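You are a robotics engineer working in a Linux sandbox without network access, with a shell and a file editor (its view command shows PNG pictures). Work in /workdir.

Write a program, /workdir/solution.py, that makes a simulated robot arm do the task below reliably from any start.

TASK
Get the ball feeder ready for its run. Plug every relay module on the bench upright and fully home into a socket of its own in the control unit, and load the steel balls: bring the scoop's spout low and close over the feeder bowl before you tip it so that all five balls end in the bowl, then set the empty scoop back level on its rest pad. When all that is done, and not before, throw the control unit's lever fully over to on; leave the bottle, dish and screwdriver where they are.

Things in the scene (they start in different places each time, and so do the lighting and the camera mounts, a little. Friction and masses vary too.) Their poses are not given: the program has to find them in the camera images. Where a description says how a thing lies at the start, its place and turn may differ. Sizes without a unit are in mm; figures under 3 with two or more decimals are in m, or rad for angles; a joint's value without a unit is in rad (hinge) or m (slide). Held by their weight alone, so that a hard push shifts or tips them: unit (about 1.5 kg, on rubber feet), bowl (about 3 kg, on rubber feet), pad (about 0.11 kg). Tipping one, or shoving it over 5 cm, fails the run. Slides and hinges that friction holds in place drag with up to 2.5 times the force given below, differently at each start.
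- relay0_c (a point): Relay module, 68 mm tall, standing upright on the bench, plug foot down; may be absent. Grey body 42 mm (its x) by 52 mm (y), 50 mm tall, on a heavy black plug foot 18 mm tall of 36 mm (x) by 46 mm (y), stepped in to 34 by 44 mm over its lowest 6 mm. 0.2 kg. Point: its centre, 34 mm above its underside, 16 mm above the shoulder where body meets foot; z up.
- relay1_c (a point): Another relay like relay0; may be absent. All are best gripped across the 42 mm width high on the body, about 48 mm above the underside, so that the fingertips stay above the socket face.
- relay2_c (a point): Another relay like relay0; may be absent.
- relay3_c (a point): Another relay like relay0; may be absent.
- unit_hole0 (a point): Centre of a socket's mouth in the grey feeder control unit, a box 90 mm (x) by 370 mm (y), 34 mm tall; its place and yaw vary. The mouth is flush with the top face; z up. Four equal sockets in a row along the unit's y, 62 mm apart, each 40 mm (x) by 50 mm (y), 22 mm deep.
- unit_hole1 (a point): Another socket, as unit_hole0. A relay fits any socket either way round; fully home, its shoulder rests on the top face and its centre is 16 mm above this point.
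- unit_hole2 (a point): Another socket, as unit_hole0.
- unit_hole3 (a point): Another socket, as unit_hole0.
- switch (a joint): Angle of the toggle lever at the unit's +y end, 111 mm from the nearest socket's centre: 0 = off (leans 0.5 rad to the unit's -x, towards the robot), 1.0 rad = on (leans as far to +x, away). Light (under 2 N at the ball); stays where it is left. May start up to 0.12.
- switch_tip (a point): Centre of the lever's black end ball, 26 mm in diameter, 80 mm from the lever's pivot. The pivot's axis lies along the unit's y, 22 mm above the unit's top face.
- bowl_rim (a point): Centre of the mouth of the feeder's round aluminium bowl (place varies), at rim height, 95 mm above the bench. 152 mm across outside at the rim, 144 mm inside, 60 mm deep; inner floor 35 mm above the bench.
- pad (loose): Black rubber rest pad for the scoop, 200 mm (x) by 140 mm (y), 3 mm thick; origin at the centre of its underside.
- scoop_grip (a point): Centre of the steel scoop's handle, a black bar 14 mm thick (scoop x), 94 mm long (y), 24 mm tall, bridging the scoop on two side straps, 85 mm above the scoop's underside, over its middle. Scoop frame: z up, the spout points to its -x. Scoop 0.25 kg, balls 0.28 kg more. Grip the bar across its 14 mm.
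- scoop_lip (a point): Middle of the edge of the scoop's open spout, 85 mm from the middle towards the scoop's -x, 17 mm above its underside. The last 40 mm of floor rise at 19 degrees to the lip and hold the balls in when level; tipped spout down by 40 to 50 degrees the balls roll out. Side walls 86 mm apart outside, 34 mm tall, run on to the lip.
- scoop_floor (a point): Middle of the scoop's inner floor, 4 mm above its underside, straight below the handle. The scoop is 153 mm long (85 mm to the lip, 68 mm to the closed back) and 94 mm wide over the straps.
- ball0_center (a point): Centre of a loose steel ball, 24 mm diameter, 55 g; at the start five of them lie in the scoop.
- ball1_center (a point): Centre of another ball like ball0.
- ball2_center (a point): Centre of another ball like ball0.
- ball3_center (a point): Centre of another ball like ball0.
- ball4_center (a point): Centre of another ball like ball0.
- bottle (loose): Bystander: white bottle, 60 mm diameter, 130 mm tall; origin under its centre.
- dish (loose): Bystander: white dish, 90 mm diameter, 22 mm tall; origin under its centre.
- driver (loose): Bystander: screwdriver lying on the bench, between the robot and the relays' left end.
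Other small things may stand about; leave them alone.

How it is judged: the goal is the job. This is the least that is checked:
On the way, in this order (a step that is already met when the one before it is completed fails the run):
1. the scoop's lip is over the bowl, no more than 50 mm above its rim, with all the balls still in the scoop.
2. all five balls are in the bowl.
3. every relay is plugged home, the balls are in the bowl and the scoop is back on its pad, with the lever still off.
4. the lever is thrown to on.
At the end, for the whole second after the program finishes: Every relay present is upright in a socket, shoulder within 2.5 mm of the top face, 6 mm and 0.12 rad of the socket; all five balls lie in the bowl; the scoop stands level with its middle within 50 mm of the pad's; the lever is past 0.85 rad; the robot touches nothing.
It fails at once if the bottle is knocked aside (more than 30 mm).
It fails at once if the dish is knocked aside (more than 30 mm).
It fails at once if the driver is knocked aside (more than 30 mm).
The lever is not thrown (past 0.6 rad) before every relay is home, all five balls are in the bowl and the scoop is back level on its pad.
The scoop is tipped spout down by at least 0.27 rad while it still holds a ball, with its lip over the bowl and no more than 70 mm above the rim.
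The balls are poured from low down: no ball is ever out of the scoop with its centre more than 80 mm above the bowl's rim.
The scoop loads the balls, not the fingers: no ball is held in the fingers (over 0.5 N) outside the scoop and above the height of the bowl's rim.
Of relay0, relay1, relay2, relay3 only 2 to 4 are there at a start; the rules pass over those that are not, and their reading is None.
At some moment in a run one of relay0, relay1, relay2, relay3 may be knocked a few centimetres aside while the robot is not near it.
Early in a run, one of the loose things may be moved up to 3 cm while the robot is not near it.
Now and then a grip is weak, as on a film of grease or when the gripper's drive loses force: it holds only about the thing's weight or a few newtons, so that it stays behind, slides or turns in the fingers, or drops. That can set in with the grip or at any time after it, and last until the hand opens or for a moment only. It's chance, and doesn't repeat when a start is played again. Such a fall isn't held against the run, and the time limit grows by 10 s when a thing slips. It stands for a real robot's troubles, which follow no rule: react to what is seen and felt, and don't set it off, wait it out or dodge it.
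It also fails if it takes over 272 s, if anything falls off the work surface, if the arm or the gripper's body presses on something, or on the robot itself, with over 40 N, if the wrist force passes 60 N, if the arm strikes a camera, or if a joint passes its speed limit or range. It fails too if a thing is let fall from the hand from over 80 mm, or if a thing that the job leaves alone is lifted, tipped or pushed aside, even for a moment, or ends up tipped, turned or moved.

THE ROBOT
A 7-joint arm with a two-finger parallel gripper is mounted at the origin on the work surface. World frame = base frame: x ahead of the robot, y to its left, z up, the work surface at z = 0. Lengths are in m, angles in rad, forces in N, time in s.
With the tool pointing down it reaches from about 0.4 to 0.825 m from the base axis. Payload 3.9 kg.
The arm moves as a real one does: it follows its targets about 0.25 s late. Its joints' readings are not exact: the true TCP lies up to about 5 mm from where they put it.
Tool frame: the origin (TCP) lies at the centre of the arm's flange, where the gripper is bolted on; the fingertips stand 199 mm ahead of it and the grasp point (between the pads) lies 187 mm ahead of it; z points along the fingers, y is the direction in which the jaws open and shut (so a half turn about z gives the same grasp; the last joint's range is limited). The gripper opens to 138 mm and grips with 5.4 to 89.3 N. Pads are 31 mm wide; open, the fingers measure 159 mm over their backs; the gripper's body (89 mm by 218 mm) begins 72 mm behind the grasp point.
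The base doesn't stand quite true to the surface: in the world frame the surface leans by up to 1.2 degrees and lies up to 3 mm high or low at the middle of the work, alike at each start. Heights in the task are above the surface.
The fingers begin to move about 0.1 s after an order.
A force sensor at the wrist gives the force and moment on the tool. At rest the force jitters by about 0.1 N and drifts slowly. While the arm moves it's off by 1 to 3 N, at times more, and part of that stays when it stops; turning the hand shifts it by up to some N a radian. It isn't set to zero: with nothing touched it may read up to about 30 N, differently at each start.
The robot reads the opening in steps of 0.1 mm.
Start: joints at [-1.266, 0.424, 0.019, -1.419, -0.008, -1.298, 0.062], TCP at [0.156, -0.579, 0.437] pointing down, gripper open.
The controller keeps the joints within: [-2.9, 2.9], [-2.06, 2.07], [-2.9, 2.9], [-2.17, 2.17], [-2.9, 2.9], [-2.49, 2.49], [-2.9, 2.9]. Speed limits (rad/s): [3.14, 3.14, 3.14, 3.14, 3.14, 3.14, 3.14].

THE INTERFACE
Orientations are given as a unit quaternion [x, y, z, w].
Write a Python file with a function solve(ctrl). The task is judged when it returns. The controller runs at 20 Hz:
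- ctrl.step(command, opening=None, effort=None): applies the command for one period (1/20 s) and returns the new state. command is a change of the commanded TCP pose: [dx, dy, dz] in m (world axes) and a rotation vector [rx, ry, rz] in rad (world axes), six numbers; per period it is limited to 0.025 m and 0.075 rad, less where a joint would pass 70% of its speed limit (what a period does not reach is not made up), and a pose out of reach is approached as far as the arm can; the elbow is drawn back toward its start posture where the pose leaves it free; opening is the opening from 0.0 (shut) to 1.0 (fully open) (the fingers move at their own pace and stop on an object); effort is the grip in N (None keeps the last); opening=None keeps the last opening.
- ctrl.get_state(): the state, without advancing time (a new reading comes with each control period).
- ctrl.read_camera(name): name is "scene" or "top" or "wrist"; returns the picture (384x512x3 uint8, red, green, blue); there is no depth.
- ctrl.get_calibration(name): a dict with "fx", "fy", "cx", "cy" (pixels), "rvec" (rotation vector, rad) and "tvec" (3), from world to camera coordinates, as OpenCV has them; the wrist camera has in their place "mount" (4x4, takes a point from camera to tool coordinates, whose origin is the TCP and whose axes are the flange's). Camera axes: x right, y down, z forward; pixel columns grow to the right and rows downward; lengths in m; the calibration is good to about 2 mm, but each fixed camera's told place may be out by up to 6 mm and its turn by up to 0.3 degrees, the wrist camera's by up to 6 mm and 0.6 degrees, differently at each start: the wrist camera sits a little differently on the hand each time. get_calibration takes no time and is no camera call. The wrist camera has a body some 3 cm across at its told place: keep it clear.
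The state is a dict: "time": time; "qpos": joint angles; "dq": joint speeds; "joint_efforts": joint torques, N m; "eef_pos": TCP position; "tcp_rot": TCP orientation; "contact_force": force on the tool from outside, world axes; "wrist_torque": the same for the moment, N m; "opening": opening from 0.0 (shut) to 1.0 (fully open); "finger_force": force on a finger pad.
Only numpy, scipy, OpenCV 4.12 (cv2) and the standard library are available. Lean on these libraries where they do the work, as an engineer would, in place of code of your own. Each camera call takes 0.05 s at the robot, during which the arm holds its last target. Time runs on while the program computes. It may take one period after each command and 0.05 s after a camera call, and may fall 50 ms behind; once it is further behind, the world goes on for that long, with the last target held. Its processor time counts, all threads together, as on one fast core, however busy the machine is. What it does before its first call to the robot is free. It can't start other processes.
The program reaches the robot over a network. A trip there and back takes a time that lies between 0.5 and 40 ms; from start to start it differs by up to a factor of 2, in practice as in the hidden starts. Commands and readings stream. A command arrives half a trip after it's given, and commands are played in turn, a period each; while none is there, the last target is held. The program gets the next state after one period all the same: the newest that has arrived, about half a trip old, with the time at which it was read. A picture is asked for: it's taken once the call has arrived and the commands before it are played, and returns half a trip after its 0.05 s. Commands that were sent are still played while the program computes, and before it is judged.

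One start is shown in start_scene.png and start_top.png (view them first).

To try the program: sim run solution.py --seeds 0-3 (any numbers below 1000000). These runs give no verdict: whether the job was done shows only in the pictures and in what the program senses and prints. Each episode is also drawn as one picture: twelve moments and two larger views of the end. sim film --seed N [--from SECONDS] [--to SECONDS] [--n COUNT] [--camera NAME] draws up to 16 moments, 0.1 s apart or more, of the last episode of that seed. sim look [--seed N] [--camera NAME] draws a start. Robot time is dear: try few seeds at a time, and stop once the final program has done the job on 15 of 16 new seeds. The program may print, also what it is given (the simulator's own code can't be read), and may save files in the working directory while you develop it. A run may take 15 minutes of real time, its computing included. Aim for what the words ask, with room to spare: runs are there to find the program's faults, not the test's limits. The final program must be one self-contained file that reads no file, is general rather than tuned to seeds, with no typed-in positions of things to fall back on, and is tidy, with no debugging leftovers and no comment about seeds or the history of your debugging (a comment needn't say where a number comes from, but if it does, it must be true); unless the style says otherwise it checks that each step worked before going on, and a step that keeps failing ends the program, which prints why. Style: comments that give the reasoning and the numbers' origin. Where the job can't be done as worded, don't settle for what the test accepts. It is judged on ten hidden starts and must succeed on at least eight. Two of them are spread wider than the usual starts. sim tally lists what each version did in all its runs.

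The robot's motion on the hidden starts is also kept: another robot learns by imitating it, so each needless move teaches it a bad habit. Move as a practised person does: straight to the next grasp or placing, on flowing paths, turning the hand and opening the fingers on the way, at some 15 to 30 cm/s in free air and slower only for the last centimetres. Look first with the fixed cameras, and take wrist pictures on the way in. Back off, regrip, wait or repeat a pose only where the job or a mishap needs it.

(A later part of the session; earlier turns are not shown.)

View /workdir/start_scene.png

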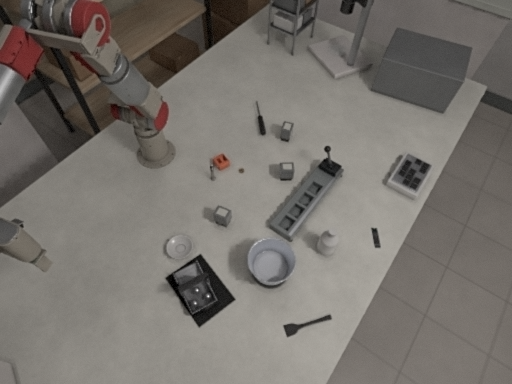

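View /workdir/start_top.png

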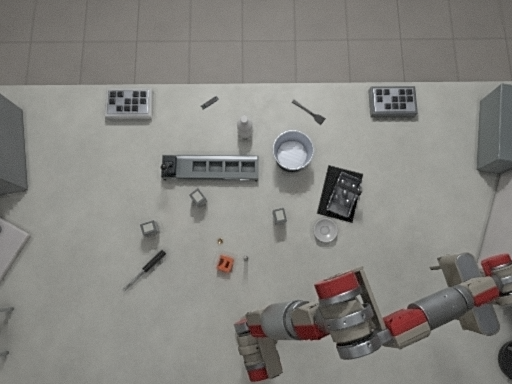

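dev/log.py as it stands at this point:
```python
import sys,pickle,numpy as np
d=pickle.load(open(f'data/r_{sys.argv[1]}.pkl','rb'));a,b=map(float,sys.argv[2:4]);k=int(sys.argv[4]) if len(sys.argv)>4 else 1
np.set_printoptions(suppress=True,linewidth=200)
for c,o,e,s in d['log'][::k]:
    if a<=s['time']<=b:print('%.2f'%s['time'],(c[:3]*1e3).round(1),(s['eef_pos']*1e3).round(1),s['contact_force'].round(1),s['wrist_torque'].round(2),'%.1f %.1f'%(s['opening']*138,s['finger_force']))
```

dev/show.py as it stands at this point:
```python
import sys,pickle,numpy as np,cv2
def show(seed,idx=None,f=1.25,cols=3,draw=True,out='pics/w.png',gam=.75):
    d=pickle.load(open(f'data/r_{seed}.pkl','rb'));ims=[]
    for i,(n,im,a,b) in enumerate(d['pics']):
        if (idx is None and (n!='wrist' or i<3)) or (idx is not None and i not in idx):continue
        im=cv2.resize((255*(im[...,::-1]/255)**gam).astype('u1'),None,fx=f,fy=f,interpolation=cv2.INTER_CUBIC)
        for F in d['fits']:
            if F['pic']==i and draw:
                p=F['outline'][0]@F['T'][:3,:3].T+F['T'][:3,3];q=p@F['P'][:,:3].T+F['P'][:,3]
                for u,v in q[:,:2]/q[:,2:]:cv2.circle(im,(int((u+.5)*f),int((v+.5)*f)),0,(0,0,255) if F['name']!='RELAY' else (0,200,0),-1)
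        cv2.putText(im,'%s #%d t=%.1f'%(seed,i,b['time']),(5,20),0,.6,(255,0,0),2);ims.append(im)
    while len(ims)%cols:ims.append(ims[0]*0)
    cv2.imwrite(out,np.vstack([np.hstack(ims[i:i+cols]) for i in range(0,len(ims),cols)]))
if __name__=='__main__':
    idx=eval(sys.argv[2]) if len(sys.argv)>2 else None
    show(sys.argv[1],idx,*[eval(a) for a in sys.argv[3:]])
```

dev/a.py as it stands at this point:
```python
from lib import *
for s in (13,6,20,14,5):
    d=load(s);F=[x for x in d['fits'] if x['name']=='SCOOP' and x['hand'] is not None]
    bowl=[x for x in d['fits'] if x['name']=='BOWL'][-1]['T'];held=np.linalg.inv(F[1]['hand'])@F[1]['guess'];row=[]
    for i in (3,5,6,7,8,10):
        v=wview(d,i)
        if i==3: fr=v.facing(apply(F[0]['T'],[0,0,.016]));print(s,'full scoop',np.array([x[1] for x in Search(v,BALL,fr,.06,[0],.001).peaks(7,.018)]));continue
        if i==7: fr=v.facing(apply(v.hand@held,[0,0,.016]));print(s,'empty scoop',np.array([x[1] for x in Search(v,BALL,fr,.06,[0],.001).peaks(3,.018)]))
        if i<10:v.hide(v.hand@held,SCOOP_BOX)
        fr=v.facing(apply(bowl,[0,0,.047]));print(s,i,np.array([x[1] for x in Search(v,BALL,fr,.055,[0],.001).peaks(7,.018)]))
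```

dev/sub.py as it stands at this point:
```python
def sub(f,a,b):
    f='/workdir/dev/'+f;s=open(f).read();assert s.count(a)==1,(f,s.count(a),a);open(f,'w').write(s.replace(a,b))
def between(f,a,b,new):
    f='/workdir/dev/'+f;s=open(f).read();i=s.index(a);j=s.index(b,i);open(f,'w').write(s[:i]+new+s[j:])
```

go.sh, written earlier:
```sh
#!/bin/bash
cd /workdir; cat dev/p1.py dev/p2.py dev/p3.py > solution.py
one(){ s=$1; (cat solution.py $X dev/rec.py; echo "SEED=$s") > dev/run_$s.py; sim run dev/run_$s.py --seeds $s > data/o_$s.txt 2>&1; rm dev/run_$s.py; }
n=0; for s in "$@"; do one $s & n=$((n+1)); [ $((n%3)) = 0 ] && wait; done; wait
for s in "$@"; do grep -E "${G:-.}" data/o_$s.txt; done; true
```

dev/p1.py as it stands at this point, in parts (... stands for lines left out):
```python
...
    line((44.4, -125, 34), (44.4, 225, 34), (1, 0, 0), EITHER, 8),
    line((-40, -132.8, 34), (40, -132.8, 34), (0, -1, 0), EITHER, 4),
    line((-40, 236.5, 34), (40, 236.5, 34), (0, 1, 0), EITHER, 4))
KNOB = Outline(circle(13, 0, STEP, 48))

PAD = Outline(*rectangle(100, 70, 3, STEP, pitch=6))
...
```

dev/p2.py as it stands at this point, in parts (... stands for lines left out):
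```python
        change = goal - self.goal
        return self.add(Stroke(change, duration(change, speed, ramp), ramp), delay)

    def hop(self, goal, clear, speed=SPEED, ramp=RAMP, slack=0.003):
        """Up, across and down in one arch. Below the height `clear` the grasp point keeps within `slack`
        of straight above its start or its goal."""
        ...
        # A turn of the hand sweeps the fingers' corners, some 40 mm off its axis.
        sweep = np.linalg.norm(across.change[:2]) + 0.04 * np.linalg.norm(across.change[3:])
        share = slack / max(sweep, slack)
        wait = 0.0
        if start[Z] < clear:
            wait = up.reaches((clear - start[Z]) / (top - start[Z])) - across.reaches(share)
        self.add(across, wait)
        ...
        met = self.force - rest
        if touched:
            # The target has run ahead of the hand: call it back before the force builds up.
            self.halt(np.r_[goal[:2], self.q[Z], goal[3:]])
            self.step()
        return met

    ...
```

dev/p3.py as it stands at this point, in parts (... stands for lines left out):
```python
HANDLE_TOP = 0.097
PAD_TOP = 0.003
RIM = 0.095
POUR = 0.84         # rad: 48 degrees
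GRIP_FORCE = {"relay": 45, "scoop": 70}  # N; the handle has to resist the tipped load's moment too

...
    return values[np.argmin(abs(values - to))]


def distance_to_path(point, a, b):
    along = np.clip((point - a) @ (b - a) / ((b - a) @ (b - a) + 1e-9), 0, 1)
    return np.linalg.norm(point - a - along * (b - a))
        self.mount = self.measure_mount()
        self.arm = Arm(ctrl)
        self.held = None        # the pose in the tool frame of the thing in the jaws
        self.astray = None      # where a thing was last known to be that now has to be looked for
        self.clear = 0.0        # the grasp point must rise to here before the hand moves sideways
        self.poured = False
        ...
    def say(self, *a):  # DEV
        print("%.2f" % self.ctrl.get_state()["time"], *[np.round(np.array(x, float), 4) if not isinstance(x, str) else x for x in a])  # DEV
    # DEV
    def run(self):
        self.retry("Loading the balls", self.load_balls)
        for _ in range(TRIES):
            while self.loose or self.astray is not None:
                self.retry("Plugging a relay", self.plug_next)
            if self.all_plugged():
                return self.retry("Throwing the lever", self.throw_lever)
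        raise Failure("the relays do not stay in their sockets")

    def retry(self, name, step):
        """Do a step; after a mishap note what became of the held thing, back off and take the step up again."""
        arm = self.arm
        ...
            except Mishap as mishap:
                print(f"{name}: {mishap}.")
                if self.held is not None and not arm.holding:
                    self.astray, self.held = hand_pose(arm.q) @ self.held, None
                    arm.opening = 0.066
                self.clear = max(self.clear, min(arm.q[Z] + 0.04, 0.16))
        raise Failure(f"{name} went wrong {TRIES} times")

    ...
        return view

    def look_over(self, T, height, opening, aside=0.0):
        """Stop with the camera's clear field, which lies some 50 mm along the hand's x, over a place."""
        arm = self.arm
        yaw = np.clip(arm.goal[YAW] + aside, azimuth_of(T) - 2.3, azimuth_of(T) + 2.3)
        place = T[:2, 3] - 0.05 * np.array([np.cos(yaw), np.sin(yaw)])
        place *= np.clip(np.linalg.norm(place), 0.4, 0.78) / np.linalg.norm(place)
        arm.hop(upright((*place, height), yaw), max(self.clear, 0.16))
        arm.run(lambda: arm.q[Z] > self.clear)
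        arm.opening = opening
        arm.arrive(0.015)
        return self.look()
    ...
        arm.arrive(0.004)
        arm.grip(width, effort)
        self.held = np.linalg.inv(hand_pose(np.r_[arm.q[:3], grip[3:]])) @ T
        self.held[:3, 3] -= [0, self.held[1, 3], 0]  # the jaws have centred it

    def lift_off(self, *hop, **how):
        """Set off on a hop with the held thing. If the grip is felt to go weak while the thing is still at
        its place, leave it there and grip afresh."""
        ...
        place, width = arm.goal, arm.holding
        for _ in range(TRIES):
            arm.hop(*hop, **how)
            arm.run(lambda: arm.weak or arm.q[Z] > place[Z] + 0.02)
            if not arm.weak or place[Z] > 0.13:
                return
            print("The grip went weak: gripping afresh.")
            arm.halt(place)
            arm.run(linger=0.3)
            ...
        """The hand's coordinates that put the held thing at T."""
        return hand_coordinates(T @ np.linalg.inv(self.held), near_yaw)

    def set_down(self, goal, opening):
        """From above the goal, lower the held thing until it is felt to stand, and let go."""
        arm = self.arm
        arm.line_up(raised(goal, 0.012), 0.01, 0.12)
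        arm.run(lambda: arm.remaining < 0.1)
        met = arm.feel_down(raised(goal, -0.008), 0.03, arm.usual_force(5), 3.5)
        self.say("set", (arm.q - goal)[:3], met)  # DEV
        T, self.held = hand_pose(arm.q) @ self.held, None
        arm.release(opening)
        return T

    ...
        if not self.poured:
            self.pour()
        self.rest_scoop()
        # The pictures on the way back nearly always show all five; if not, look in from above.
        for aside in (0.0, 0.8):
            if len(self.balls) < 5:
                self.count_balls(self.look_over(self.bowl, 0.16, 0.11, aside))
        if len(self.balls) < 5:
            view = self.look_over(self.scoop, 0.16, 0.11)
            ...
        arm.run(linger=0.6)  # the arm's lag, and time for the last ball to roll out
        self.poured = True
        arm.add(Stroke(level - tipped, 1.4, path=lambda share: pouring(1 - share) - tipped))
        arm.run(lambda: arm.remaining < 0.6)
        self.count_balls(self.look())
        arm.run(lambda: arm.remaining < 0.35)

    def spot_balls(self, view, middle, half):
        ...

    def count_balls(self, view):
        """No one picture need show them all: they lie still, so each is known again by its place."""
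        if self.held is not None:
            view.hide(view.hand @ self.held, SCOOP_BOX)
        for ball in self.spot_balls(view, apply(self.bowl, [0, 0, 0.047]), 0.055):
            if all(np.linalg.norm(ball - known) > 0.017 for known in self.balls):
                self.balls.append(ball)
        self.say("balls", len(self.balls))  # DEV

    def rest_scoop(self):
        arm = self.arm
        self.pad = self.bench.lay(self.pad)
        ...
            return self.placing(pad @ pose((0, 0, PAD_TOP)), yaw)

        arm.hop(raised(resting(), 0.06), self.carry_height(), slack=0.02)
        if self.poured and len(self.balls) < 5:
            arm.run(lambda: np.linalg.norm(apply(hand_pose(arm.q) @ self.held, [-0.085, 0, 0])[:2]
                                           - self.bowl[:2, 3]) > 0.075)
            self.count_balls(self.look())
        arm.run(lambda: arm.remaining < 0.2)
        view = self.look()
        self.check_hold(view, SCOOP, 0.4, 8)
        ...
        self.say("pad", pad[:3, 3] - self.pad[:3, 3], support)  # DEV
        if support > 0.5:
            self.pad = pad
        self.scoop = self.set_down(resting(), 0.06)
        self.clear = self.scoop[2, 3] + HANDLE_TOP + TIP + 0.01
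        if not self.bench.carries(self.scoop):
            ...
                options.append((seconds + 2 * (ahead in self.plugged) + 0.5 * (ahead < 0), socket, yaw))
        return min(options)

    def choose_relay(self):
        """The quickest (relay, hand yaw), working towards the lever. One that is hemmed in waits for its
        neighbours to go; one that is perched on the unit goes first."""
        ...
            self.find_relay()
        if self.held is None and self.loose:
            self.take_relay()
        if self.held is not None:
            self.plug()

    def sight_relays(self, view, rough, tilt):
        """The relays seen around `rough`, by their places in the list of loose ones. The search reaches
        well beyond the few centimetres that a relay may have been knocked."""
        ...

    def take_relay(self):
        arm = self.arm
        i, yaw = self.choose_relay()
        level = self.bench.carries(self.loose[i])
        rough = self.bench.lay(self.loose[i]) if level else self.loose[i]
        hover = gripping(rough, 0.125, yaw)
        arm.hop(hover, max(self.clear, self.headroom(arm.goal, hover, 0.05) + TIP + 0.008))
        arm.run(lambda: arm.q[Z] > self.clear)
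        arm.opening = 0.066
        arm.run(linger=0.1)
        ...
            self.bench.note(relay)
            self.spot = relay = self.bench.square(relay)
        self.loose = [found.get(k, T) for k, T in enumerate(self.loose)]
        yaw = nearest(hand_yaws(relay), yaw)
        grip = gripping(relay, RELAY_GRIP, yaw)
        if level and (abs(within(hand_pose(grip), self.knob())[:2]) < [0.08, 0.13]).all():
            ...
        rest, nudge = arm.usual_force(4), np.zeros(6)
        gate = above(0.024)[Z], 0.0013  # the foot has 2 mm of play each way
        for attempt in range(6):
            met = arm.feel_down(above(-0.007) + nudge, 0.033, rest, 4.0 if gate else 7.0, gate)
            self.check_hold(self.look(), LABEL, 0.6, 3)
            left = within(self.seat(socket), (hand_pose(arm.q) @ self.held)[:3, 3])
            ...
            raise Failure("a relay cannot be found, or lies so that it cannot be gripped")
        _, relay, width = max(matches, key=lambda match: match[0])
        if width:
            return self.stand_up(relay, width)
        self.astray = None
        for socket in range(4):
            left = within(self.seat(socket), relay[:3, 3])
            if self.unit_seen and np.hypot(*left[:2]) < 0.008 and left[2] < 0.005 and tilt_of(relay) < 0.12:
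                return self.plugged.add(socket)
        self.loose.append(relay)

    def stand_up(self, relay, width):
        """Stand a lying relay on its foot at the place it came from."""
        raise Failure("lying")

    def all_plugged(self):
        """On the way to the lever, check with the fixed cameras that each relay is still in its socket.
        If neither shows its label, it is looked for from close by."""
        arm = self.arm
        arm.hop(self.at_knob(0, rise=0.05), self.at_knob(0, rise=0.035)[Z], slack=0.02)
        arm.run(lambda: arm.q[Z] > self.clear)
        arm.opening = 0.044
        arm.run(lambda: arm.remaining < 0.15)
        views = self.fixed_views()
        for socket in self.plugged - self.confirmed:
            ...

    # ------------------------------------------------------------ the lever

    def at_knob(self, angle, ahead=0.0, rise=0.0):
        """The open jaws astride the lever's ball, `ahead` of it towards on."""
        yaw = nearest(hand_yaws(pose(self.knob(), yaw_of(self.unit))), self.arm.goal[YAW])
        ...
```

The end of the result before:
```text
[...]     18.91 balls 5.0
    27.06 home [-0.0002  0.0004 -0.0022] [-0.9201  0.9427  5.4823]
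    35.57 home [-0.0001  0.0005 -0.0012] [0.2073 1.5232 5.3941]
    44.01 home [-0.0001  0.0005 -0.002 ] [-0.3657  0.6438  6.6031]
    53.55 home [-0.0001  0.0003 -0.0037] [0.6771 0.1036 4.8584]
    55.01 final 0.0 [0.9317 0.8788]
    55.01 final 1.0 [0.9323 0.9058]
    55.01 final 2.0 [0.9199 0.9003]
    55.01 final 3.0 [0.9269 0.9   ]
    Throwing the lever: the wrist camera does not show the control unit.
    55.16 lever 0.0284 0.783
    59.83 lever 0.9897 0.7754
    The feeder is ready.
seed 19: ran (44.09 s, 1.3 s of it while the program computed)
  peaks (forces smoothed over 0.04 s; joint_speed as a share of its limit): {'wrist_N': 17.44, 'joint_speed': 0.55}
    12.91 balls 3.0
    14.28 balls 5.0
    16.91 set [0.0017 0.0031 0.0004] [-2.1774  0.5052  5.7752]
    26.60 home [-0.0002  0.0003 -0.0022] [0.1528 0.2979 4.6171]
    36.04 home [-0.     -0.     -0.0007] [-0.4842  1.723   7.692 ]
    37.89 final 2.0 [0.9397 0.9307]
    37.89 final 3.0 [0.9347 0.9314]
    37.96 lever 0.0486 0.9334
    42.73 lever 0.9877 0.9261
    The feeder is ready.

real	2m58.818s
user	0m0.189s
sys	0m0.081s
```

```bash
cd /workdir; grep -A12 "final 3" data/o_6.txt;  python3 dev/log.py 6 38.6 40.2; echo; python3 dev/log.py 12 15.3 16.3;  grep -A5 "final 3" data/o_12.txt data/o_5.txt; echo; python3 dev/log.py 19 16.4 17.4
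cat > dev/a.py <<'E'
import sys;sys.path.insert(0,'dev')
from show import *
import pickle
out=[]
for s,sel in ((6,[-3,-2,-1]),(12,[-3,-2,-1]),(20,[6,7,8]),(5,[6,7,8])):
    n=len(pickle.load(open(f'data/r_{s}.pkl','rb'))['pics']);show(s,[i%n for i in sel],1.1,3);out.append(cv2.imread('pics/w.png'))
cv2.imwrite('pics/w.png',np.vstack(out))
E
python3 dev/a.py
```

View /workdir/pics/w.png

```text
    37.54 final 3.0 [0.9203 0.9108]
    37.62 unit [-0.0016  0.0036  0.0063] -0.0014 0.7431 z 0.0137
    37.62 lever 0.0528 0.6853
    Throwing the lever: the hand ran into something.
    40.33 unit [0.0002 0.0028 0.0012] -0.0004 0.8165 z 0.0149
    40.33 lever 0.4552 0.4854
    45.11 unit [ 0.0003 -0.0004 -0.0058] -0.0053 0.8061 z 0.0091
    45.11 lever 0.9736 0.853
    The feeder is ready.
seed 6 drawn, picture: /workdir/pics/film_42_6.png
1 run
38.62 [ 0.   0.  -4.1] [488.2 331.5 361.9] [-8.5 16.2  2.6] [0.47 0.17 0.26] 44.0 0.0
38.67 [ 0.   0.  -3.8] [489.1 331.7 360.7] [-8.  16.6  2.4] [0.46 0.18 0.28] 44.0 0.0
38.72 [ 0.   0.  -3.3] [489.9 331.8 358.7] [-6.5 17.3  3.8] [0.51 0.07 0.28] 44.0 0.0
38.77 [ 0.   0.  -2.5] [489.6 331.4 355.3] [-7.6 16.3  2.7] [0.45 0.16 0.29] 44.0 0.0
38.82 [ 0.   0.  -1.6] [489.3 331.  351.2] [-8.3 16.5  2.3] [0.47 0.2  0.27] 44.0 0.0
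38.87 [ 0.  -0.  -0.8] [489.  330.7 347.4] [-7.4 16.9  2.3] [0.48 0.16 0.29] 44.0 0.0
38.92 [ 0.3 -0.  -0.2] [488.7 330.5 344.1] [-7.  17.   1.7] [0.47 0.16 0.27] 44.0 0.0
38.97 [ 0.7 -0.   0.2] [488.5 330.3 341.2] [-8.7 17.   1.6] [0.47 0.16 0.28] 44.0 0.0
39.02 [ 1.4 -0.   0.5] [488.3 330.2 339. ] [-8.1 17.2  1.5] [0.49 0.17 0.27] 44.0 0.0
39.07 [ 2.1 -0.   0.7] [488.3 330.2 337.4] [-8.7 17.2  1.7] [0.49 0.17 0.27] 44.0 0.0
39.12 [ 2.8 -0.   0.9] [488.6 330.1 336.5] [-8.9 16.8  1.8] [0.48 0.2  0.27] 44.0 0.0
39.17 [ 3.4 -0.   1. ] [488.9 330.1 335.8] [-8.3 17.   2.5] [0.48 0.13 0.27] 44.0 0.0
39.22 [ 4. -0.  1.] [489.1 330.1 334.8] [-8.5 16.3  2.4] [0.48 0.19 0.27] 44.0 0.0
39.27 [ 4.3 -0.   0.9] [489.5 330.  333.5] [-8.9 17.3  1.5] [0.49 0.16 0.25] 44.0 0.0
39.32 [ 4.3 -0.   0.8] [490.8 329.7 333.3] [-9.1 16.7  0.9] [0.49 0.23 0.27] 44.0 0.0
39.37 [ 4.2 -0.   0.6] [493.6 329.1 334.3] [-8.6 16.1  1.9] [0.44 0.21 0.27] 44.0 0.0
39.42 [ 3.4 -0.   0.5] [497.5 329.  335.5] [-10.   16.3   2.5] [0.47 0.2  0.24] 44.0 0.0
39.47 [ 3.5 -0.   0.3] [501.  328.9 336.7] [-12.4  17.2   6.5] [0.49 1.16 0.25] 44.0 2.5
39.52 [ 3.5 -0.   0.2] [504.6 328.9 338.3] [-14.9  16.1  11.4] [0.29 1.87 0.29] 44.0 4.5
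39.57 [ 3.5 -0.   0. ] [508.6 328.7 340.2] [-15.4  15.7  15.2] [0.28 2.17 0.25] 44.0 5.8
39.62 [ 3.5 -0.  -0.1] [512.5 328.5 341.9] [-16.6  14.6  18.4] [0.18 2.33 0.26] 44.2 6.7
39.67 [ 3.5 -0.  -0.3] [516.3 328.3 343.2] [-16.5  15.2  20.8] [0.17 2.42 0.29] 44.2 7.6
39.72 [-18.2  -1.2   5.5] [520.3 328.1 344.5] [-16.2  15.1  22.2] [0.01 2.35 0.31] 44.2 8.2
39.77 [-3.6 -0.2  2.4] [524.2 327.9 345.6] [-15.1  14.4  25.7] [-0.04  2.22  0.32] 44.2 8.9
39.82 [0.  0.  3.3] [526.4 327.2 346.4] [-10.6  16.8  20. ] [0.52 1.35 0.26] 44.0 6.4
39.87 [0.  0.  5.5] [526.3 326.9 346.2] [-10.7  16.4  16.8] [0.56 1.02 0.11] 44.0 4.6
39.92 [0.  0.  7.4] [525.2 327.3 345. ] [-7.8 16.6  0.8] [0.43 0.17 0.27] 44.0 0.0
39.97 [0.  0.  8.4] [524.1 327.5 345.1] [-8.1 16.6 -0.7] [0.49 0.19 0.26] 44.0 0.0
40.02 [0.  0.  8.2] [523.2 327.4 348.4] [-5.8 17.2  0.7] [0.59 0.   0.27] 44.0 0.0
40.07 [0. 0. 7.] [521.  326.6 352.7] [-7.4 16.9  2.3] [0.53 0.1  0.27] 44.0 0.0
40.12 [0. 0. 5.] [518.3 325.4 357. ] [-7.6 16.3  1.1] [0.46 0.2  0.26] 44.0 0.0
40.17 [0.  0.  2.8] [516.3 324.9 362.9] [-9.5 15.7  2. ] [0.47 0.22 0.25] 44.0 0.0

15.31 [ 0.   0.  -1.5] [ 477.4 -252.9  281.3] [ 6.5 18.  -7.1] [-0.8   0.09 -0.69] 13.7 70.0
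15.36 [ 0.   0.  -1.5] [ 477.3 -253.   280.2] [ 6.4 18.  -7. ] [-0.81  0.08 -0.72] 13.7 70.0
15.41 [ 0.   0.  -1.5] [ 477.3 -253.   279. ] [ 6.2 18.9 -6.9] [-0.83  0.08 -0.72] 13.7 70.0
15.46 [ 0.   0.  -1.5] [ 477.3 -253.1  277.8] [ 6.5 18.6 -6.8] [-0.83  0.09 -0.72] 13.7 70.0
15.51 [ 0.   0.  -1.5] [ 477.2 -253.1  276.5] [ 6.2 18.8 -6.8] [-0.82  0.09 -0.72] 13.7 70.0
15.56 [ 0.   0.  -1.5] [ 477.2 -253.1  275.1] [ 6.1 18.3 -6.8] [-0.82  0.08 -0.72] 13.7 70.0
15.61 [ 0.   0.  -1.5] [ 477.2 -253.1  273.7] [ 6.3 18.7 -6.4] [-0.84  0.06 -0.73] 13.7 70.0
15.66 [ 0.   0.  -1.5] [ 477.2 -253.1  272.2] [ 6.  18.1 -5.9] [-0.84  0.08 -0.72] 13.7 70.0
15.71 [ 0.   0.  -1.5] [ 477.2 -253.1  270.8] [ 6.1 17.9 -6.8] [-0.81  0.08 -0.71] 13.7 70.0
15.76 [ 0.   0.  -1.4] [ 477.2 -253.1  269.3] [ 5.9 18.3 -7.2] [-0.81  0.07 -0.7 ] 13.7 70.0
15.81 [ 0.   0.  -1.1] [ 477.  -253.1  268.4] [ 4.5 19.1  0.1] [-0.74 -0.11 -0.68] 13.7 70.1
15.86 [0.  0.  7.5] [ 477.  -253.1  268.2] [ 3.4 19.6  6. ] [-0.7  -0.09 -0.71] 13.7 70.1
15.91 [0. 0. 0.] [ 476.8 -253.2  267.8] [ 0.9 21.9 13.1] [-0.19  0.13 -0.66] 13.7 70.3
15.96 [-1.7  1.   4.4] [ 476.7 -253.1  267.8] [ 1.2 21.3 13.2] [-0.36  0.06 -0.67] 13.7 70.3
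16.01 [0.  0.  1.1] [ 476.6 -253.   267.1] [ 6.4 17.7 -2.8] [-0.89  0.09 -0.7 ] 15.6 0.0
16.06 [0.  0.  2.7] [ 476.6 -252.9  265.7] [ 6.1 18.1 -7.6] [-0.8   0.07 -0.7 ] 24.8 0.0
16.11 [0.  0.  4.9] [ 476.6 -252.9  267.5] [ 6.2 17.6 -0.4] [-0.85  0.11 -0.68] 36.8 0.0
16.16 [0.  0.  7.1] [ 476.5 -252.6  266.4] [ 7.4 17.5 -4.7] [-0.82  0.01 -0.7 ] 49.7 0.0
16.21 [-0. -0.  9.] [ 474.8 -251.7  266.8] [ 6.5 18.3 -4.7] [-0.82  0.12 -0.69] 56.3 0.0
16.26 [-0.2 -0.2 10.3] [ 473.2 -251.1  269.1] [ 5.7 18.6 -5.4] [-0.83  0.08 -0.69] 58.7 0.0
data/o_12.txt:    59.54 final 3.0 [0.9297 0.9288]
data/o_12.txt-    59.62 unit [-0.0035  0.0378  0.0014] -0.006 0.4435 z 0.0111
data/o_12.txt-    Throwing the lever: the wrist camera does not show the control unit.
data/o_12.txt-    59.69 unit [-0.0045 -0.0011 -0.0045] -0.0063 0.6719 z 0.0052
data/o_12.txt-    59.69 lever 0.0664 0.7227
data/o_12.txt-    64.17 unit [0.0042 0.0002 0.0031] 0.0044 0.8864 z 0.0083
--
data/o_5.txt:    55.01 final 3.0 [0.9269 0.9   ]
data/o_5.txt-    55.08 unit [-0.0061 -0.0038 -0.0034] -0.035 0.0 z 0.0075
data/o_5.txt-    Throwing the lever: the wrist camera does not show the control unit.
data/o_5.txt-    55.16 unit [-0.0033  0.0007 -0.0043] -0.0117 0.806 z 0.0066
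data/o_5.txt-    55.16 lever 0.0284 0.783
data/o_5.txt-    59.83 unit [ 0.0031 -0.0008  0.0013] 0.0097 0.8841 z 0.0079

16.41 [ 0.   0.  -1.5] [ 585.4 -319.9  280.4] [ -6.1 -14.6  12.1] [-0.13 -0.04 -0.09] 13.7 70.0
16.46 [ 0.   0.  -1.5] [ 585.4 -319.9  279.3] [ -5.8 -14.9  12.2] [-0.13 -0.05 -0.08] 13.7 70.0
16.51 [ 0.   0.  -1.5] [ 585.3 -320.   278. ] [ -5.5 -15.1  12.2] [-0.14 -0.04 -0.09] 13.7 70.0
16.56 [ 0.   0.  -1.5] [ 585.3 -320.   276.7] [ -5.2 -14.6  12.1] [-0.14 -0.04 -0.08] 13.7 70.0
16.61 [ 0.   0.  -1.5] [ 585.4 -319.8  275.3] [ -5.  -14.5  11.9] [-0.14 -0.02 -0.08] 13.7 70.0
16.66 [ 0.   0.  -1.5] [ 585.6 -319.6  273.9] [ -5.5 -14.5  11.8] [-0.13 -0.03 -0.09] 13.7 70.0
16.71 [ 0.   0.  -1.5] [ 585.9 -319.1  272.4] [ -5.7 -14.6  12. ] [-0.15 -0.03 -0.09] 13.7 70.0
16.76 [ 0.   0.  -1.5] [ 586.3 -318.5  270.9] [ -5.5 -15.2  12. ] [-0.17 -0.01 -0.09] 13.7 70.0
16.81 [ 0.   0.  -1.4] [ 586.9 -317.7  269.4] [ -6.5 -15.2  12.1] [-0.15 -0.01 -0.1 ] 13.7 70.0
16.86 [ 0.   0.  -1.1] [ 587.  -317.3  268.7] [ -7.6 -14.1  17.6] [-0.05 -0.14 -0.08] 13.7 70.0
16.91 [0.  0.  7.6] [ 586.8 -317.7  268.4] [ -6.9 -13.7  21.6] [ 0.36 -0.34  0.04] 13.7 70.1
16.96 [0. 0. 0.] [ 586.6 -317.8  268. ] [ -8.4 -11.9  27.3] [ 0.67 -0.31  0.04] 13.7 70.3
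17.01 [0. 0. 0.] [ 586.5 -317.7  268. ] [ -8.  -12.5  27.3] [ 0.55 -0.39  0.04] 13.7 70.3
17.06 [0. 0. 0.] [ 586.3 -317.8  267.3] [ -5.9 -15.4  16. ] [-0.2  -0.04 -0.1 ] 15.6 0.0
17.11 [0. 0. 0.] [ 585.9 -318.3  265.4] [ -5.9 -14.9  12.5] [-0.14 -0.03 -0.08] 24.8 0.0
17.16 [0.  0.  0.2] [ 585.6 -318.7  266.3] [ -5.9 -14.9  15.8] [-0.14 -0.   -0.08] 36.8 0.0
17.21 [0.  0.  1.3] [ 585.5 -319.   266.4] [ -5.8 -14.8  15.9] [-0.16 -0.04 -0.08] 49.7 0.0
17.26 [0.  0.  3.2] [ 584.9 -318.9  265.5] [ -5.2 -15.3  13. ] [-0.13 -0.07 -0.08] 56.3 0.0
17.31 [0.  0.  5.4] [ 584.1 -318.7  266.2] [ -6.  -15.3  15.1] [-0.14  0.   -0.09] 58.7 0.0
17.36 [-0.   0.   7.4] [ 583.5 -318.7  266.1] [ -6.1 -15.2  14.4] [-0.15 -0.04 -0.09] 59.5 0.0
```

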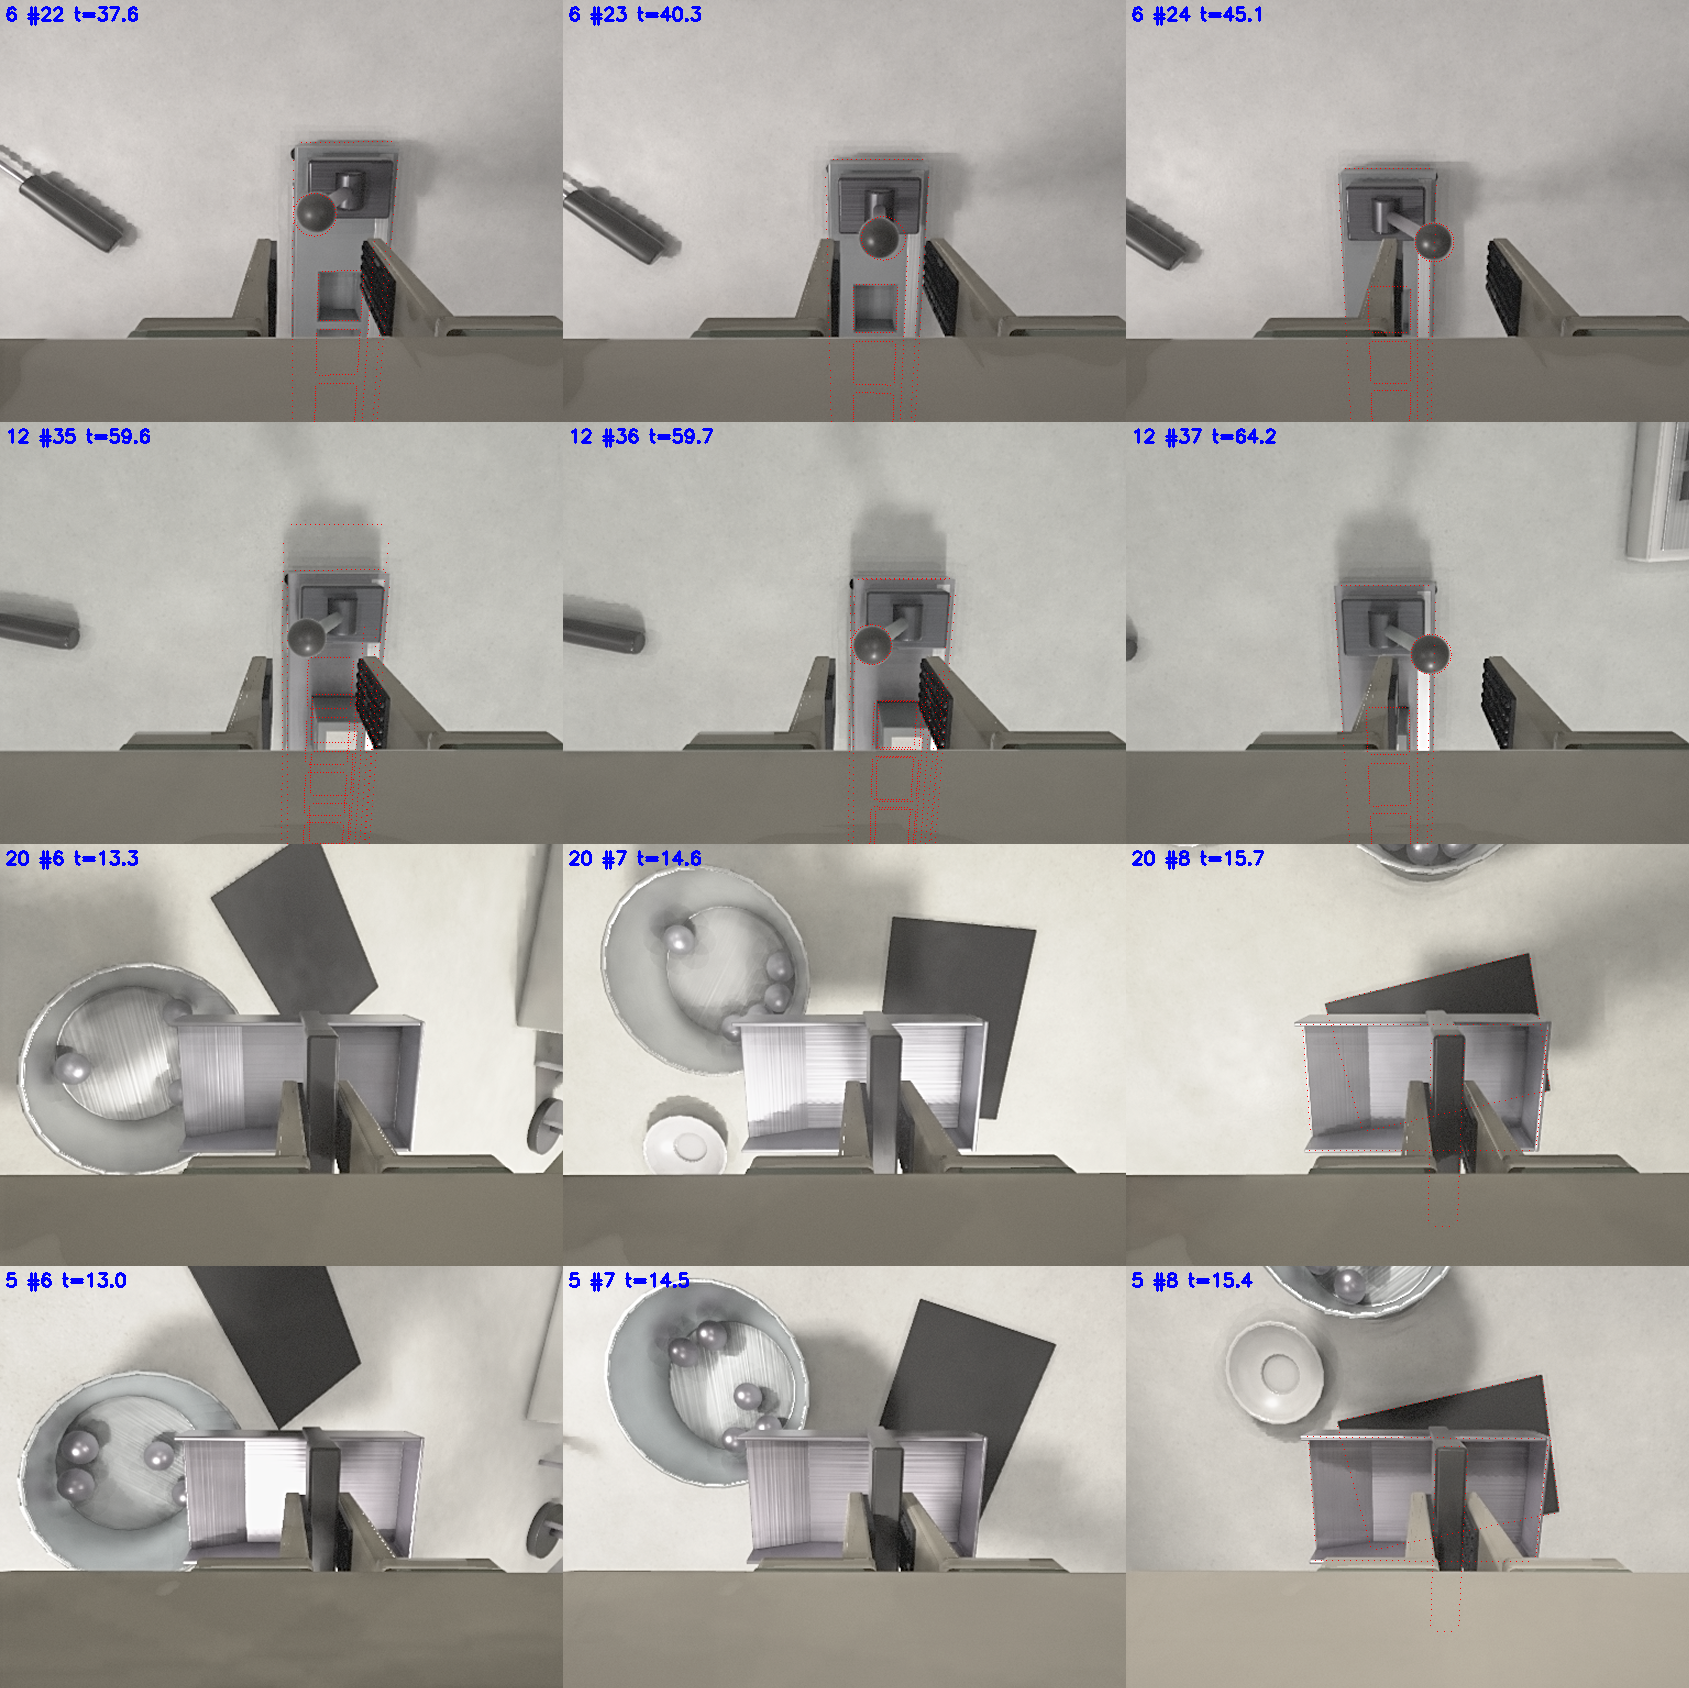

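```bash
cd /workdir/dev; python3 - <<'E'
from sub import *
sub('p1.py','KNOB = Outline(','''UNIT_SIDES = Outline(*[line((x, 110, 34), (x, 232, 34), (x, 0, 0), EITHER) for x in (-44.7, 44.4)])  # by the lever
KNOB = Outline(''')
sub('p1.py','(x, 0, 0), EITHER) for x in (-44.7','(1, 0, 0), EITHER) for x in (-44.7')
p='p2.py'
sub(p,'''            self.halt(np.r_[goal[:2], self.q[Z], goal[3:]])
''','''            self.halt(np.r_[goal[:2], self.q[Z] + 0.001, goal[3:]])
            self.guarded_from = self.clock + 0.5
''')
sub(p,"def hop(self, goal, clear, speed=SPEED, ramp=RAMP, slack=0.003):","def hop(self, goal, clear, speed=SPEED, ramp=RAMP, slack=0.003, delay=0.0):")
sub(p,"        wait = 0.0\n","        wait = delay\n")
p='p3.py'
between(p,'    def run(self):','    def retry(','''    def run(self):
        self.retry("Loading the balls", self.load_balls)
        for _ in range(4 + 2 * TRIES):
            if self.loose or self.astray is not None:
                self.retry("Plugging a relay", self.plug_next)
            elif self.all_plugged():
                return self.retry("Throwing the lever", self.throw_lever)
        raise Failure("the relays do not stay in their sockets")

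''')
sub(p,"hand_pose(arm.q) @ self.held, None\n                    arm.opening","hand_pose(arm.q) @ self.held, None\n                    self.put_at = None\n                    arm.opening")
sub(p,"        self.astray = None      #","        self.lifted = False     # whether it has left its place\n        self.put_at = None      # the hand's coordinates for setting down a toppled relay\n        self.astray = None      #")
sub(p,"  # the jaws have centred it\n","  # the jaws have centred it\n        self.lifted = False\n")
sub(p,'''            arm.run(lambda: arm.weak or arm.q[Z] > place[Z] + 0.02)
            if not arm.weak or place[Z] > 0.13:
                return
''','''            arm.run(lambda: self.lifted or arm.weak or arm.q[Z] > place[Z] + 0.02)
            if self.lifted or not arm.weak:
                self.lifted = True
                return
''')
sub(p,"raised(goal, -0.008), 0.03, arm.usual_force(5), 3.5)","raised(goal, -beyond), 0.03, arm.usual_force(5), 3.5)")
sub(p,'''def set_down(self, goal, opening):
        """From above the goal, lower the held thing until it is felt to stand, and let go."""''','''def set_down(self, goal, beyond, opening):
        """From above the goal, lower the held thing until it is felt to stand, at most `beyond` the goal,
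        and let go. Returns its pose."""''')
sub(p,"self.set_down(resting(), 0.06)","self.set_down(resting(), 0.005, 0.06)")
sub(p,"above(-0.007)","above(-0.006)")
between(p,"        # The pictures on the way back nearly","        for aside in","        self.pass_bowl()\n")
sub(p,"self.look_over(self.bowl, 0.16, 0.11, aside)","self.look_over(self.bowl, 0.17, 0.11, aside)")
sub(p,'''        arm.run(lambda: arm.remaining < 0.6)
        self.count_balls(self.look())
''','')
sub(p,'''        if self.held is not None:
            view.hide(view.hand @ self.held, SCOOP_BOX)
        for ball''','''        for ball''')
between(p,"        if self.poured and len(self.balls) < 5:","        arm.run(lambda: arm.remaining < 0.2)","")
sub(p,"    def rest_scoop(self):",'''    def pass_bowl(self):
        """Count the balls in passing. The way to the first relay is bent just enough to bring the camera
        within 30 mm of over the bowl, from where the wall hides none of them."""
        arm = self.arm
        start, hover = arm.goal, self.choose_relay()[1]
        share = share_along(self.bowl[:2, 3], start[:2], hover[:2])
        via = start + share * (hover - start)
        over = self.bowl[:2, 3] - CAMERA_FIELD * np.array([np.cos(via[YAW]), np.sin(via[YAW])])
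        off = via[:2] - over
        clear = max(self.clear, self.headroom(via, hover, 0.05) + TIP + 0.008)
        via[:3] = np.r_[over + off * min(1, 0.03 / (np.linalg.norm(off) + 1e-9)), clear + 0.015]
        arm.hop(via, self.clear)
        passing = arm.clock + arm.remaining
        arm.hop(hover, clear, delay=arm.remaining - RAMP)
        arm.run(lambda: arm.clock > passing + 0.05)
        self.count_balls(self.look())

    def rest_scoop(self):''')
sub(p,"place = T[:2, 3] - 0.05 * np","place = T[:2, 3] - CAMERA_FIELD * np")
sub(p,'"""Stop with the camera\'s clear field, which lies some 50 mm along the hand\'s x, over a place."""','"""Bring the camera to a stop over a place, the hand turned by `aside`, and take a picture."""')
sub(p,"POUR = 0.84 ","CAMERA_FIELD = 0.06  # along the hand's x, the middle of what the camera sees clear of the fingers\nPOUR = 0.84 ")
between(p,"def distance_to_path","class Job",'''def share_along(point, a, b):
    """How far along the way from a to b it comes nearest to the point."""
    return np.clip((point - a) @ (b - a) / ((b - a) @ (b - a) + 1e-9), 0, 1)


def distance_to_path(point, a, b):
    return np.linalg.norm(point - a - share_along(point, a, b) * (b - a))


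''')
between(p,"    def choose_relay(self):","    def sight_relays",'''    def expected(self, relay):
        return self.bench.lay(relay) if self.bench.carries(relay) else relay

    def choose_relay(self):
        """The quickest relay, working towards the lever, and the hand's coordinates for a look from above it.
        One that is hemmed in waits for its neighbours to go; one that is perched on the unit goes first."""
        options = []
        for i, relay in enumerate(self.loose):
            rank = 4 * relay[1, 3] + 10 * (self.finger_room(relay) < 0.021) + 20 * self.bench.carries(relay)
            for yaw in hand_yaws(relay):
                hover = gripping(self.expected(relay), 0.125, yaw)
                seconds = duration((hover - self.arm.goal) * [1, 1, 0, 1, 0, 0]) + self.choose_socket(hover)[0]
                options.append((rank + seconds, i, hover))
        return min(options, key=lambda option: option[0])[1:]

    def plug_next(self):
        if self.astray is not None:
            self.find_relay()
        if self.put_at is not None:
            return self.put_back()
        if self.held is None and self.loose:
            self.take_relay()
        if self.held is not None:
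            self.plug()

''')
between(p,"        i, yaw = self.choose_relay()","        arm.run(lambda: arm.q[Z] > self.clear)\n        arm.opening = 0.066",'''        i, hover = self.choose_relay()
        level, rough = self.bench.carries(self.loose[i]), self.expected(self.loose[i])
        if not np.allclose(arm.goal, hover):
            arm.hop(hover, max(self.clear, self.headroom(arm.goal, hover, 0.05) + TIP + 0.008))
''')
sub(p,"nearest(hand_yaws(relay), yaw)","nearest(hand_yaws(relay), hover[YAW])")
sub(p,'''        if width:
            return self.stand_up(relay, width)
        self.astray = None
''','''        if width:
            return self.take_lying(relay, width)
        self.astray = None
''')
between(p,"    def stand_up(","    def all_plugged",'''    def take_lying(self, lying, width):
        """Pick up a toppled relay to stand it at the place it came from. The hand takes it leaning 30 degrees
        one way and lets go leaning 40 the other; its heavy foot rights it from the last 20. If its top points
        at the base the arm cannot lean so far in, and it is first laid down the other way round."""
        arm = self.arm
        self.astray = lying
        height = 0.094 - width
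        top = wrap(yaw_of(lying) + np.pi / 2 - azimuth_of(lying))
        lean, swing = np.radians((30, 70) if abs(top) < 1.9 else (0, 0))
        yaw = azimuth_of(lying) + top if lean else nearest(hand_yaws(lying), arm.goal[YAW])
        # On the body's middle, and 5 mm high so that the pads' corners clear what the relay lies on.
        slanted = lying @ pose((0, 0.008, height / 2 + 0.005)) @ turn((-lean, 0, 0))
        arm.hop(gripping(slanted, 0.09, yaw), max(self.clear, 0.12))
        arm.opening = width + 0.022
        arm.arrive(0.01)
        seen, support = fit(self.look(), LYING[width], lying, [3, 3, 3, 0, 0, 0.03], (8, 4, 2, 2))
        self.say("lying", within(lying, seen[:3, 3]), support, lean)  # DEV
        if support > 0.6:
            lying, slanted = seen, seen @ np.linalg.inv(lying) @ slanted
        arm.line_up(gripping(slanted, 0.05, yaw), 0.005, 0.1)
        self.take_hold(lying, gripping(slanted, 0, yaw), width, GRIP_FORCE["relay"])
        self.astray = None

        def putting(side):
            """Across the line to the base, where the arm can lean either way, resting on the foot's edge."""
            flat = self.bench.lay(pose(self.spot[:3, 3], azimuth_of(self.spot) + (side - 1) * np.pi / 2))
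            if lean:
                edge = np.array([0, -0.034, 0.004])
                flat = flat @ pose([0, height / 2 - 0.004, 0] - edge) @ turn((swing, 0, 0), edge)
            q = self.placing(flat, 0.0)
            q[YAW] = azimuth_of(self.spot) + wrap(q[YAW] - azimuth_of(self.spot))
            return q

        def room(q):
            body = hand_pose(q)[:2, 3]
            return min(np.linalg.norm(body - at[:2])
                       for at in [self.knob(), self.bowl[:3, 3]] + [T[:3, 3] for T in self.loose])

        self.put_at = max((putting(side) for side in (-1, 1)), key=room)

    def put_back(self):
        arm = self.arm
        goal = self.put_at
        self.lift_off(raised(goal, 0.06), self.headroom(arm.goal, goal, 0.1) + 0.055)
        arm.run(lambda: arm.remaining < 0.2)
        self.astray = self.set_down(goal, 0.008, arm.holding + 0.022)
        self.put_at, self.clear = None, 0.11
        arm.run(linger=0.5)  # it has to settle on its foot before the fingers leave

''')
sub(p,"        arm.hop(self.at_knob(0, rise=0.05), self.at_knob(0, rise=0.035)[Z], slack=0.02)\n        arm.run(lambda: arm.q[Z] > self.clear)\n        arm.opening = 0.044\n",
"        hover = raised(self.pushing(-0.2), 0.075)\n        arm.hop(hover, max(self.clear, hover[Z] - 0.015), slack=0.02)\n        arm.run(lambda: arm.q[Z] > self.clear)\n        arm.opening = 0.0\n")
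between(p,"    def at_knob(","\n\ndef solve",'''    def pushing(self, angle):
        """The shut fingers, 21 mm thick, with their back against the lever's ball. They can grip it hard
        enough to jam the lever, so they rise as the ball rolls on them, and up to 5 mm more: whatever slip is
        left then pulls the lever along, upwards before the top of its arc and downwards after."""
        yaw = nearest(hand_yaws(pose(self.knob(), yaw_of(self.unit))), self.arm.goal[YAW])
        rise = 0.013 * angle + 0.005 * np.sin(np.pi * angle) - 0.013
        return upright(self.knob(angle) - 0.0235 * self.unit[:3, 0] + [0, 0, rise], yaw)

    def lever_angle(self):
        """Only the unit's sides are in sight here, so they correct no more than its x, which is what counts."""
        view = self.look()
        unit, support = fit(view, UNIT_SIDES, self.unit, [2, 0, 0, 0, 0, 0], (4, 2, 2))
        self.say("sides", within(self.unit, unit[:3, 3]), support)  # DEV
        if support > 0.5:
            self.unit = unit
        guess, score = best_of(Search(view, KNOB, view.facing(self.knob(angle)), 0.008, [0], 0.001).best()
                               for angle in np.linspace(0, 1, 7))
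        if score < 0.4:
            raise Mishap("the wrist camera does not show the lever's ball")
        x, _, z = within(self.unit, fit(view, KNOB, guess, [2, 2, 0, 0, 0, 0], (3, 2))[0][:3, 3])
        self.say("lever", np.arctan2(x, z - 0.056) + 0.5, score)  # DEV
        return np.arctan2(x, z - 0.056) + 0.5

    def throw_lever(self):
        arm = self.arm
        if arm.goal[Z] < self.knob(0.5)[2] + TIP + 0.015:
            self.leave_lever()
        # A run-up of 0.2 rad has the hand moving along the arc by the time it meets the ball.
        first = min(self.lever_angle(), 0.9) - 0.2
        arm.line_up(raised(self.pushing(first), 0.06), 0.005, 0.1)
        arm.move(self.pushing(first), 0.15)
        arm.run(lambda: arm.remaining < 0.2)
        begin, last = arm.goal, self.pushing(0.88)
        arm.add(Stroke(last - begin, 1.5, path=lambda share: self.pushing(first + share * (0.88 - first)) - begin))
        arm.run(lambda: arm.remaining < 0.25)
        # Some 6 N at the ball would begin to tip the unit, so creep up to the stop and feel for it.
        arm.move(self.pushing(1.01), 0.02, ramp=0.25)
        arm.run(lambda: arm.remaining < 0.3)
        rest = arm.usual_force(6)
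        if arm.run(lambda: (rest - arm.force) @ self.unit[:3, 0] > 2.5, 0.4):
            arm.halt(arm.q)
        self.leave_lever()
        if self.lever_angle() < 0.92:
            raise Mishap("the lever is not fully over")

    def leave_lever(self):
        arm = self.arm
        arm.move(arm.goal - np.r_[0.012 * self.unit[:3, 0], 0, 0, 0], 0.06)
        arm.move(raised(arm.goal, 0.06), delay=0.25)
        arm.run(linger=0.2)
''')
E
cat > drop.py <<'E'


_solve0 = solve
def solve(ctrl):
    st=dict(n=0,shut=False,t=0,force=0); plan=dict(DROPS[SEED])
    class W:
        def get_state(s): return ctrl.get_state()
        def get_calibration(s, n): return ctrl.get_calibration(n)
        def read_camera(s,n): return ctrl.read_camera(n)
        def step(s,c,opening=None,effort=None):
            x=ctrl.get_state()
            if opening==0 and x['finger_force']>30 and x['opening']>.05 and not st['shut']: st['n']+=1;st['t']=x['time'];st['shut']=True
            if opening>0: st['shut']=False
            if st['shut'] and st['n'] in plan and x['time']>st['t']+plan[st['n']]:
                plan.pop(st['n']);st['force']=7;st['o']=x['opening']+.03;print('INDUCED DROP at %.2f'%x['time'],x['eef_pos'].round(3))
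            if st['force']: st['force']-=1;opening=st['o']
            return ctrl.step(c,opening=opening,effort=effort)
    _solve0(W())
E
cd ..; time G="seed.*ran|seed.*fail|peaks|home|set |lever|sides|Plug|Load|Throw|Stop|rror|slid|balls|weak|ready|line" dev/go.sh 6 1 7
```

```text
seed 6: ran (42.56 s, 1.32 s of it while the program computed)
  peaks (forces smoothed over 0.04 s; joint_speed as a share of its limit): {'wrist_N': 11.53, 'joint_speed': 0.45}
    16.58 set [-0.0003  0.0003  0.0007] [-1.1367 -0.6063  5.3757]
    18.65 balls 5.0
    24.91 home [-0.0002  0.0004 -0.0017] [-1.25    0.8774  6.533 ]
    34.66 home [-0.0002  0.0003 -0.0023] [-0.2331 -0.1876  7.3698]
    36.62 sides [ 0.0002 -0.     -0.    ] 0.7231
    36.62 lever 0.0293 0.7101
    41.18 sides [-0.0005  0.      0.    ] 0.9344
    41.18 lever 0.9892 0.7993
    The feeder is ready.
seed 1: ran (41.88 s, 1.2 s of it while the program computed)
  peaks (forces smoothed over 0.04 s; joint_speed as a share of its limit): {'wrist_N': 12.82, 'joint_speed': 0.5}
    15.57 set [-0.0005  0.0004  0.0003] [-1.2198  1.154   5.7929]
    17.40 balls 5.0
    24.62 home [-0.0002  0.0001 -0.0028] [-0.4905 -0.4477  6.208 ]
    33.92 home [-0.      0.0003 -0.002 ] [0.0868 0.9232 5.8075]
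    35.93 sides [ 0.0002 -0.     -0.    ] 0.8939
    35.93 lever -0.0218 0.5607
    40.57 sides [-0.0002 -0.     -0.    ] 0.7727
    40.57 lever 0.9966 0.868
    The feeder is ready.
seed 7: ran (51.75 s, 1.27 s of it while the program computed)
  peaks (forces smoothed over 0.04 s; joint_speed as a share of its limit): {'wrist_N': 13.89, 'joint_speed': 0.44}
    15.48 set [-0.0004  0.0004  0.0004] [-1.1512  1.3545  6.0473]
    17.50 balls 5.0
    24.64 home [-0.0001  0.0001 -0.0015] [-0.4231 -0.8933  6.2509]
    The grip went weak: gripping afresh.
    33.83 home [-0.0001  0.0001 -0.0011] [-0.5614 -0.1023  6.8034]
    44.07 home [-0.0002  0.0001 -0.0013] [-0.3021  0.3833  5.9349]
    46.07 sides [ 0.0001 -0.      0.    ] 0.9146
    46.07 lever 0.0538 0.9395
    50.38 sides [0.0001 0.     0.    ] 0.7073
    50.38 lever 0.9859 0.9697
    The feeder is ready.

real	1m5.968s
user	0m0.091s
sys	0m0.046s
```

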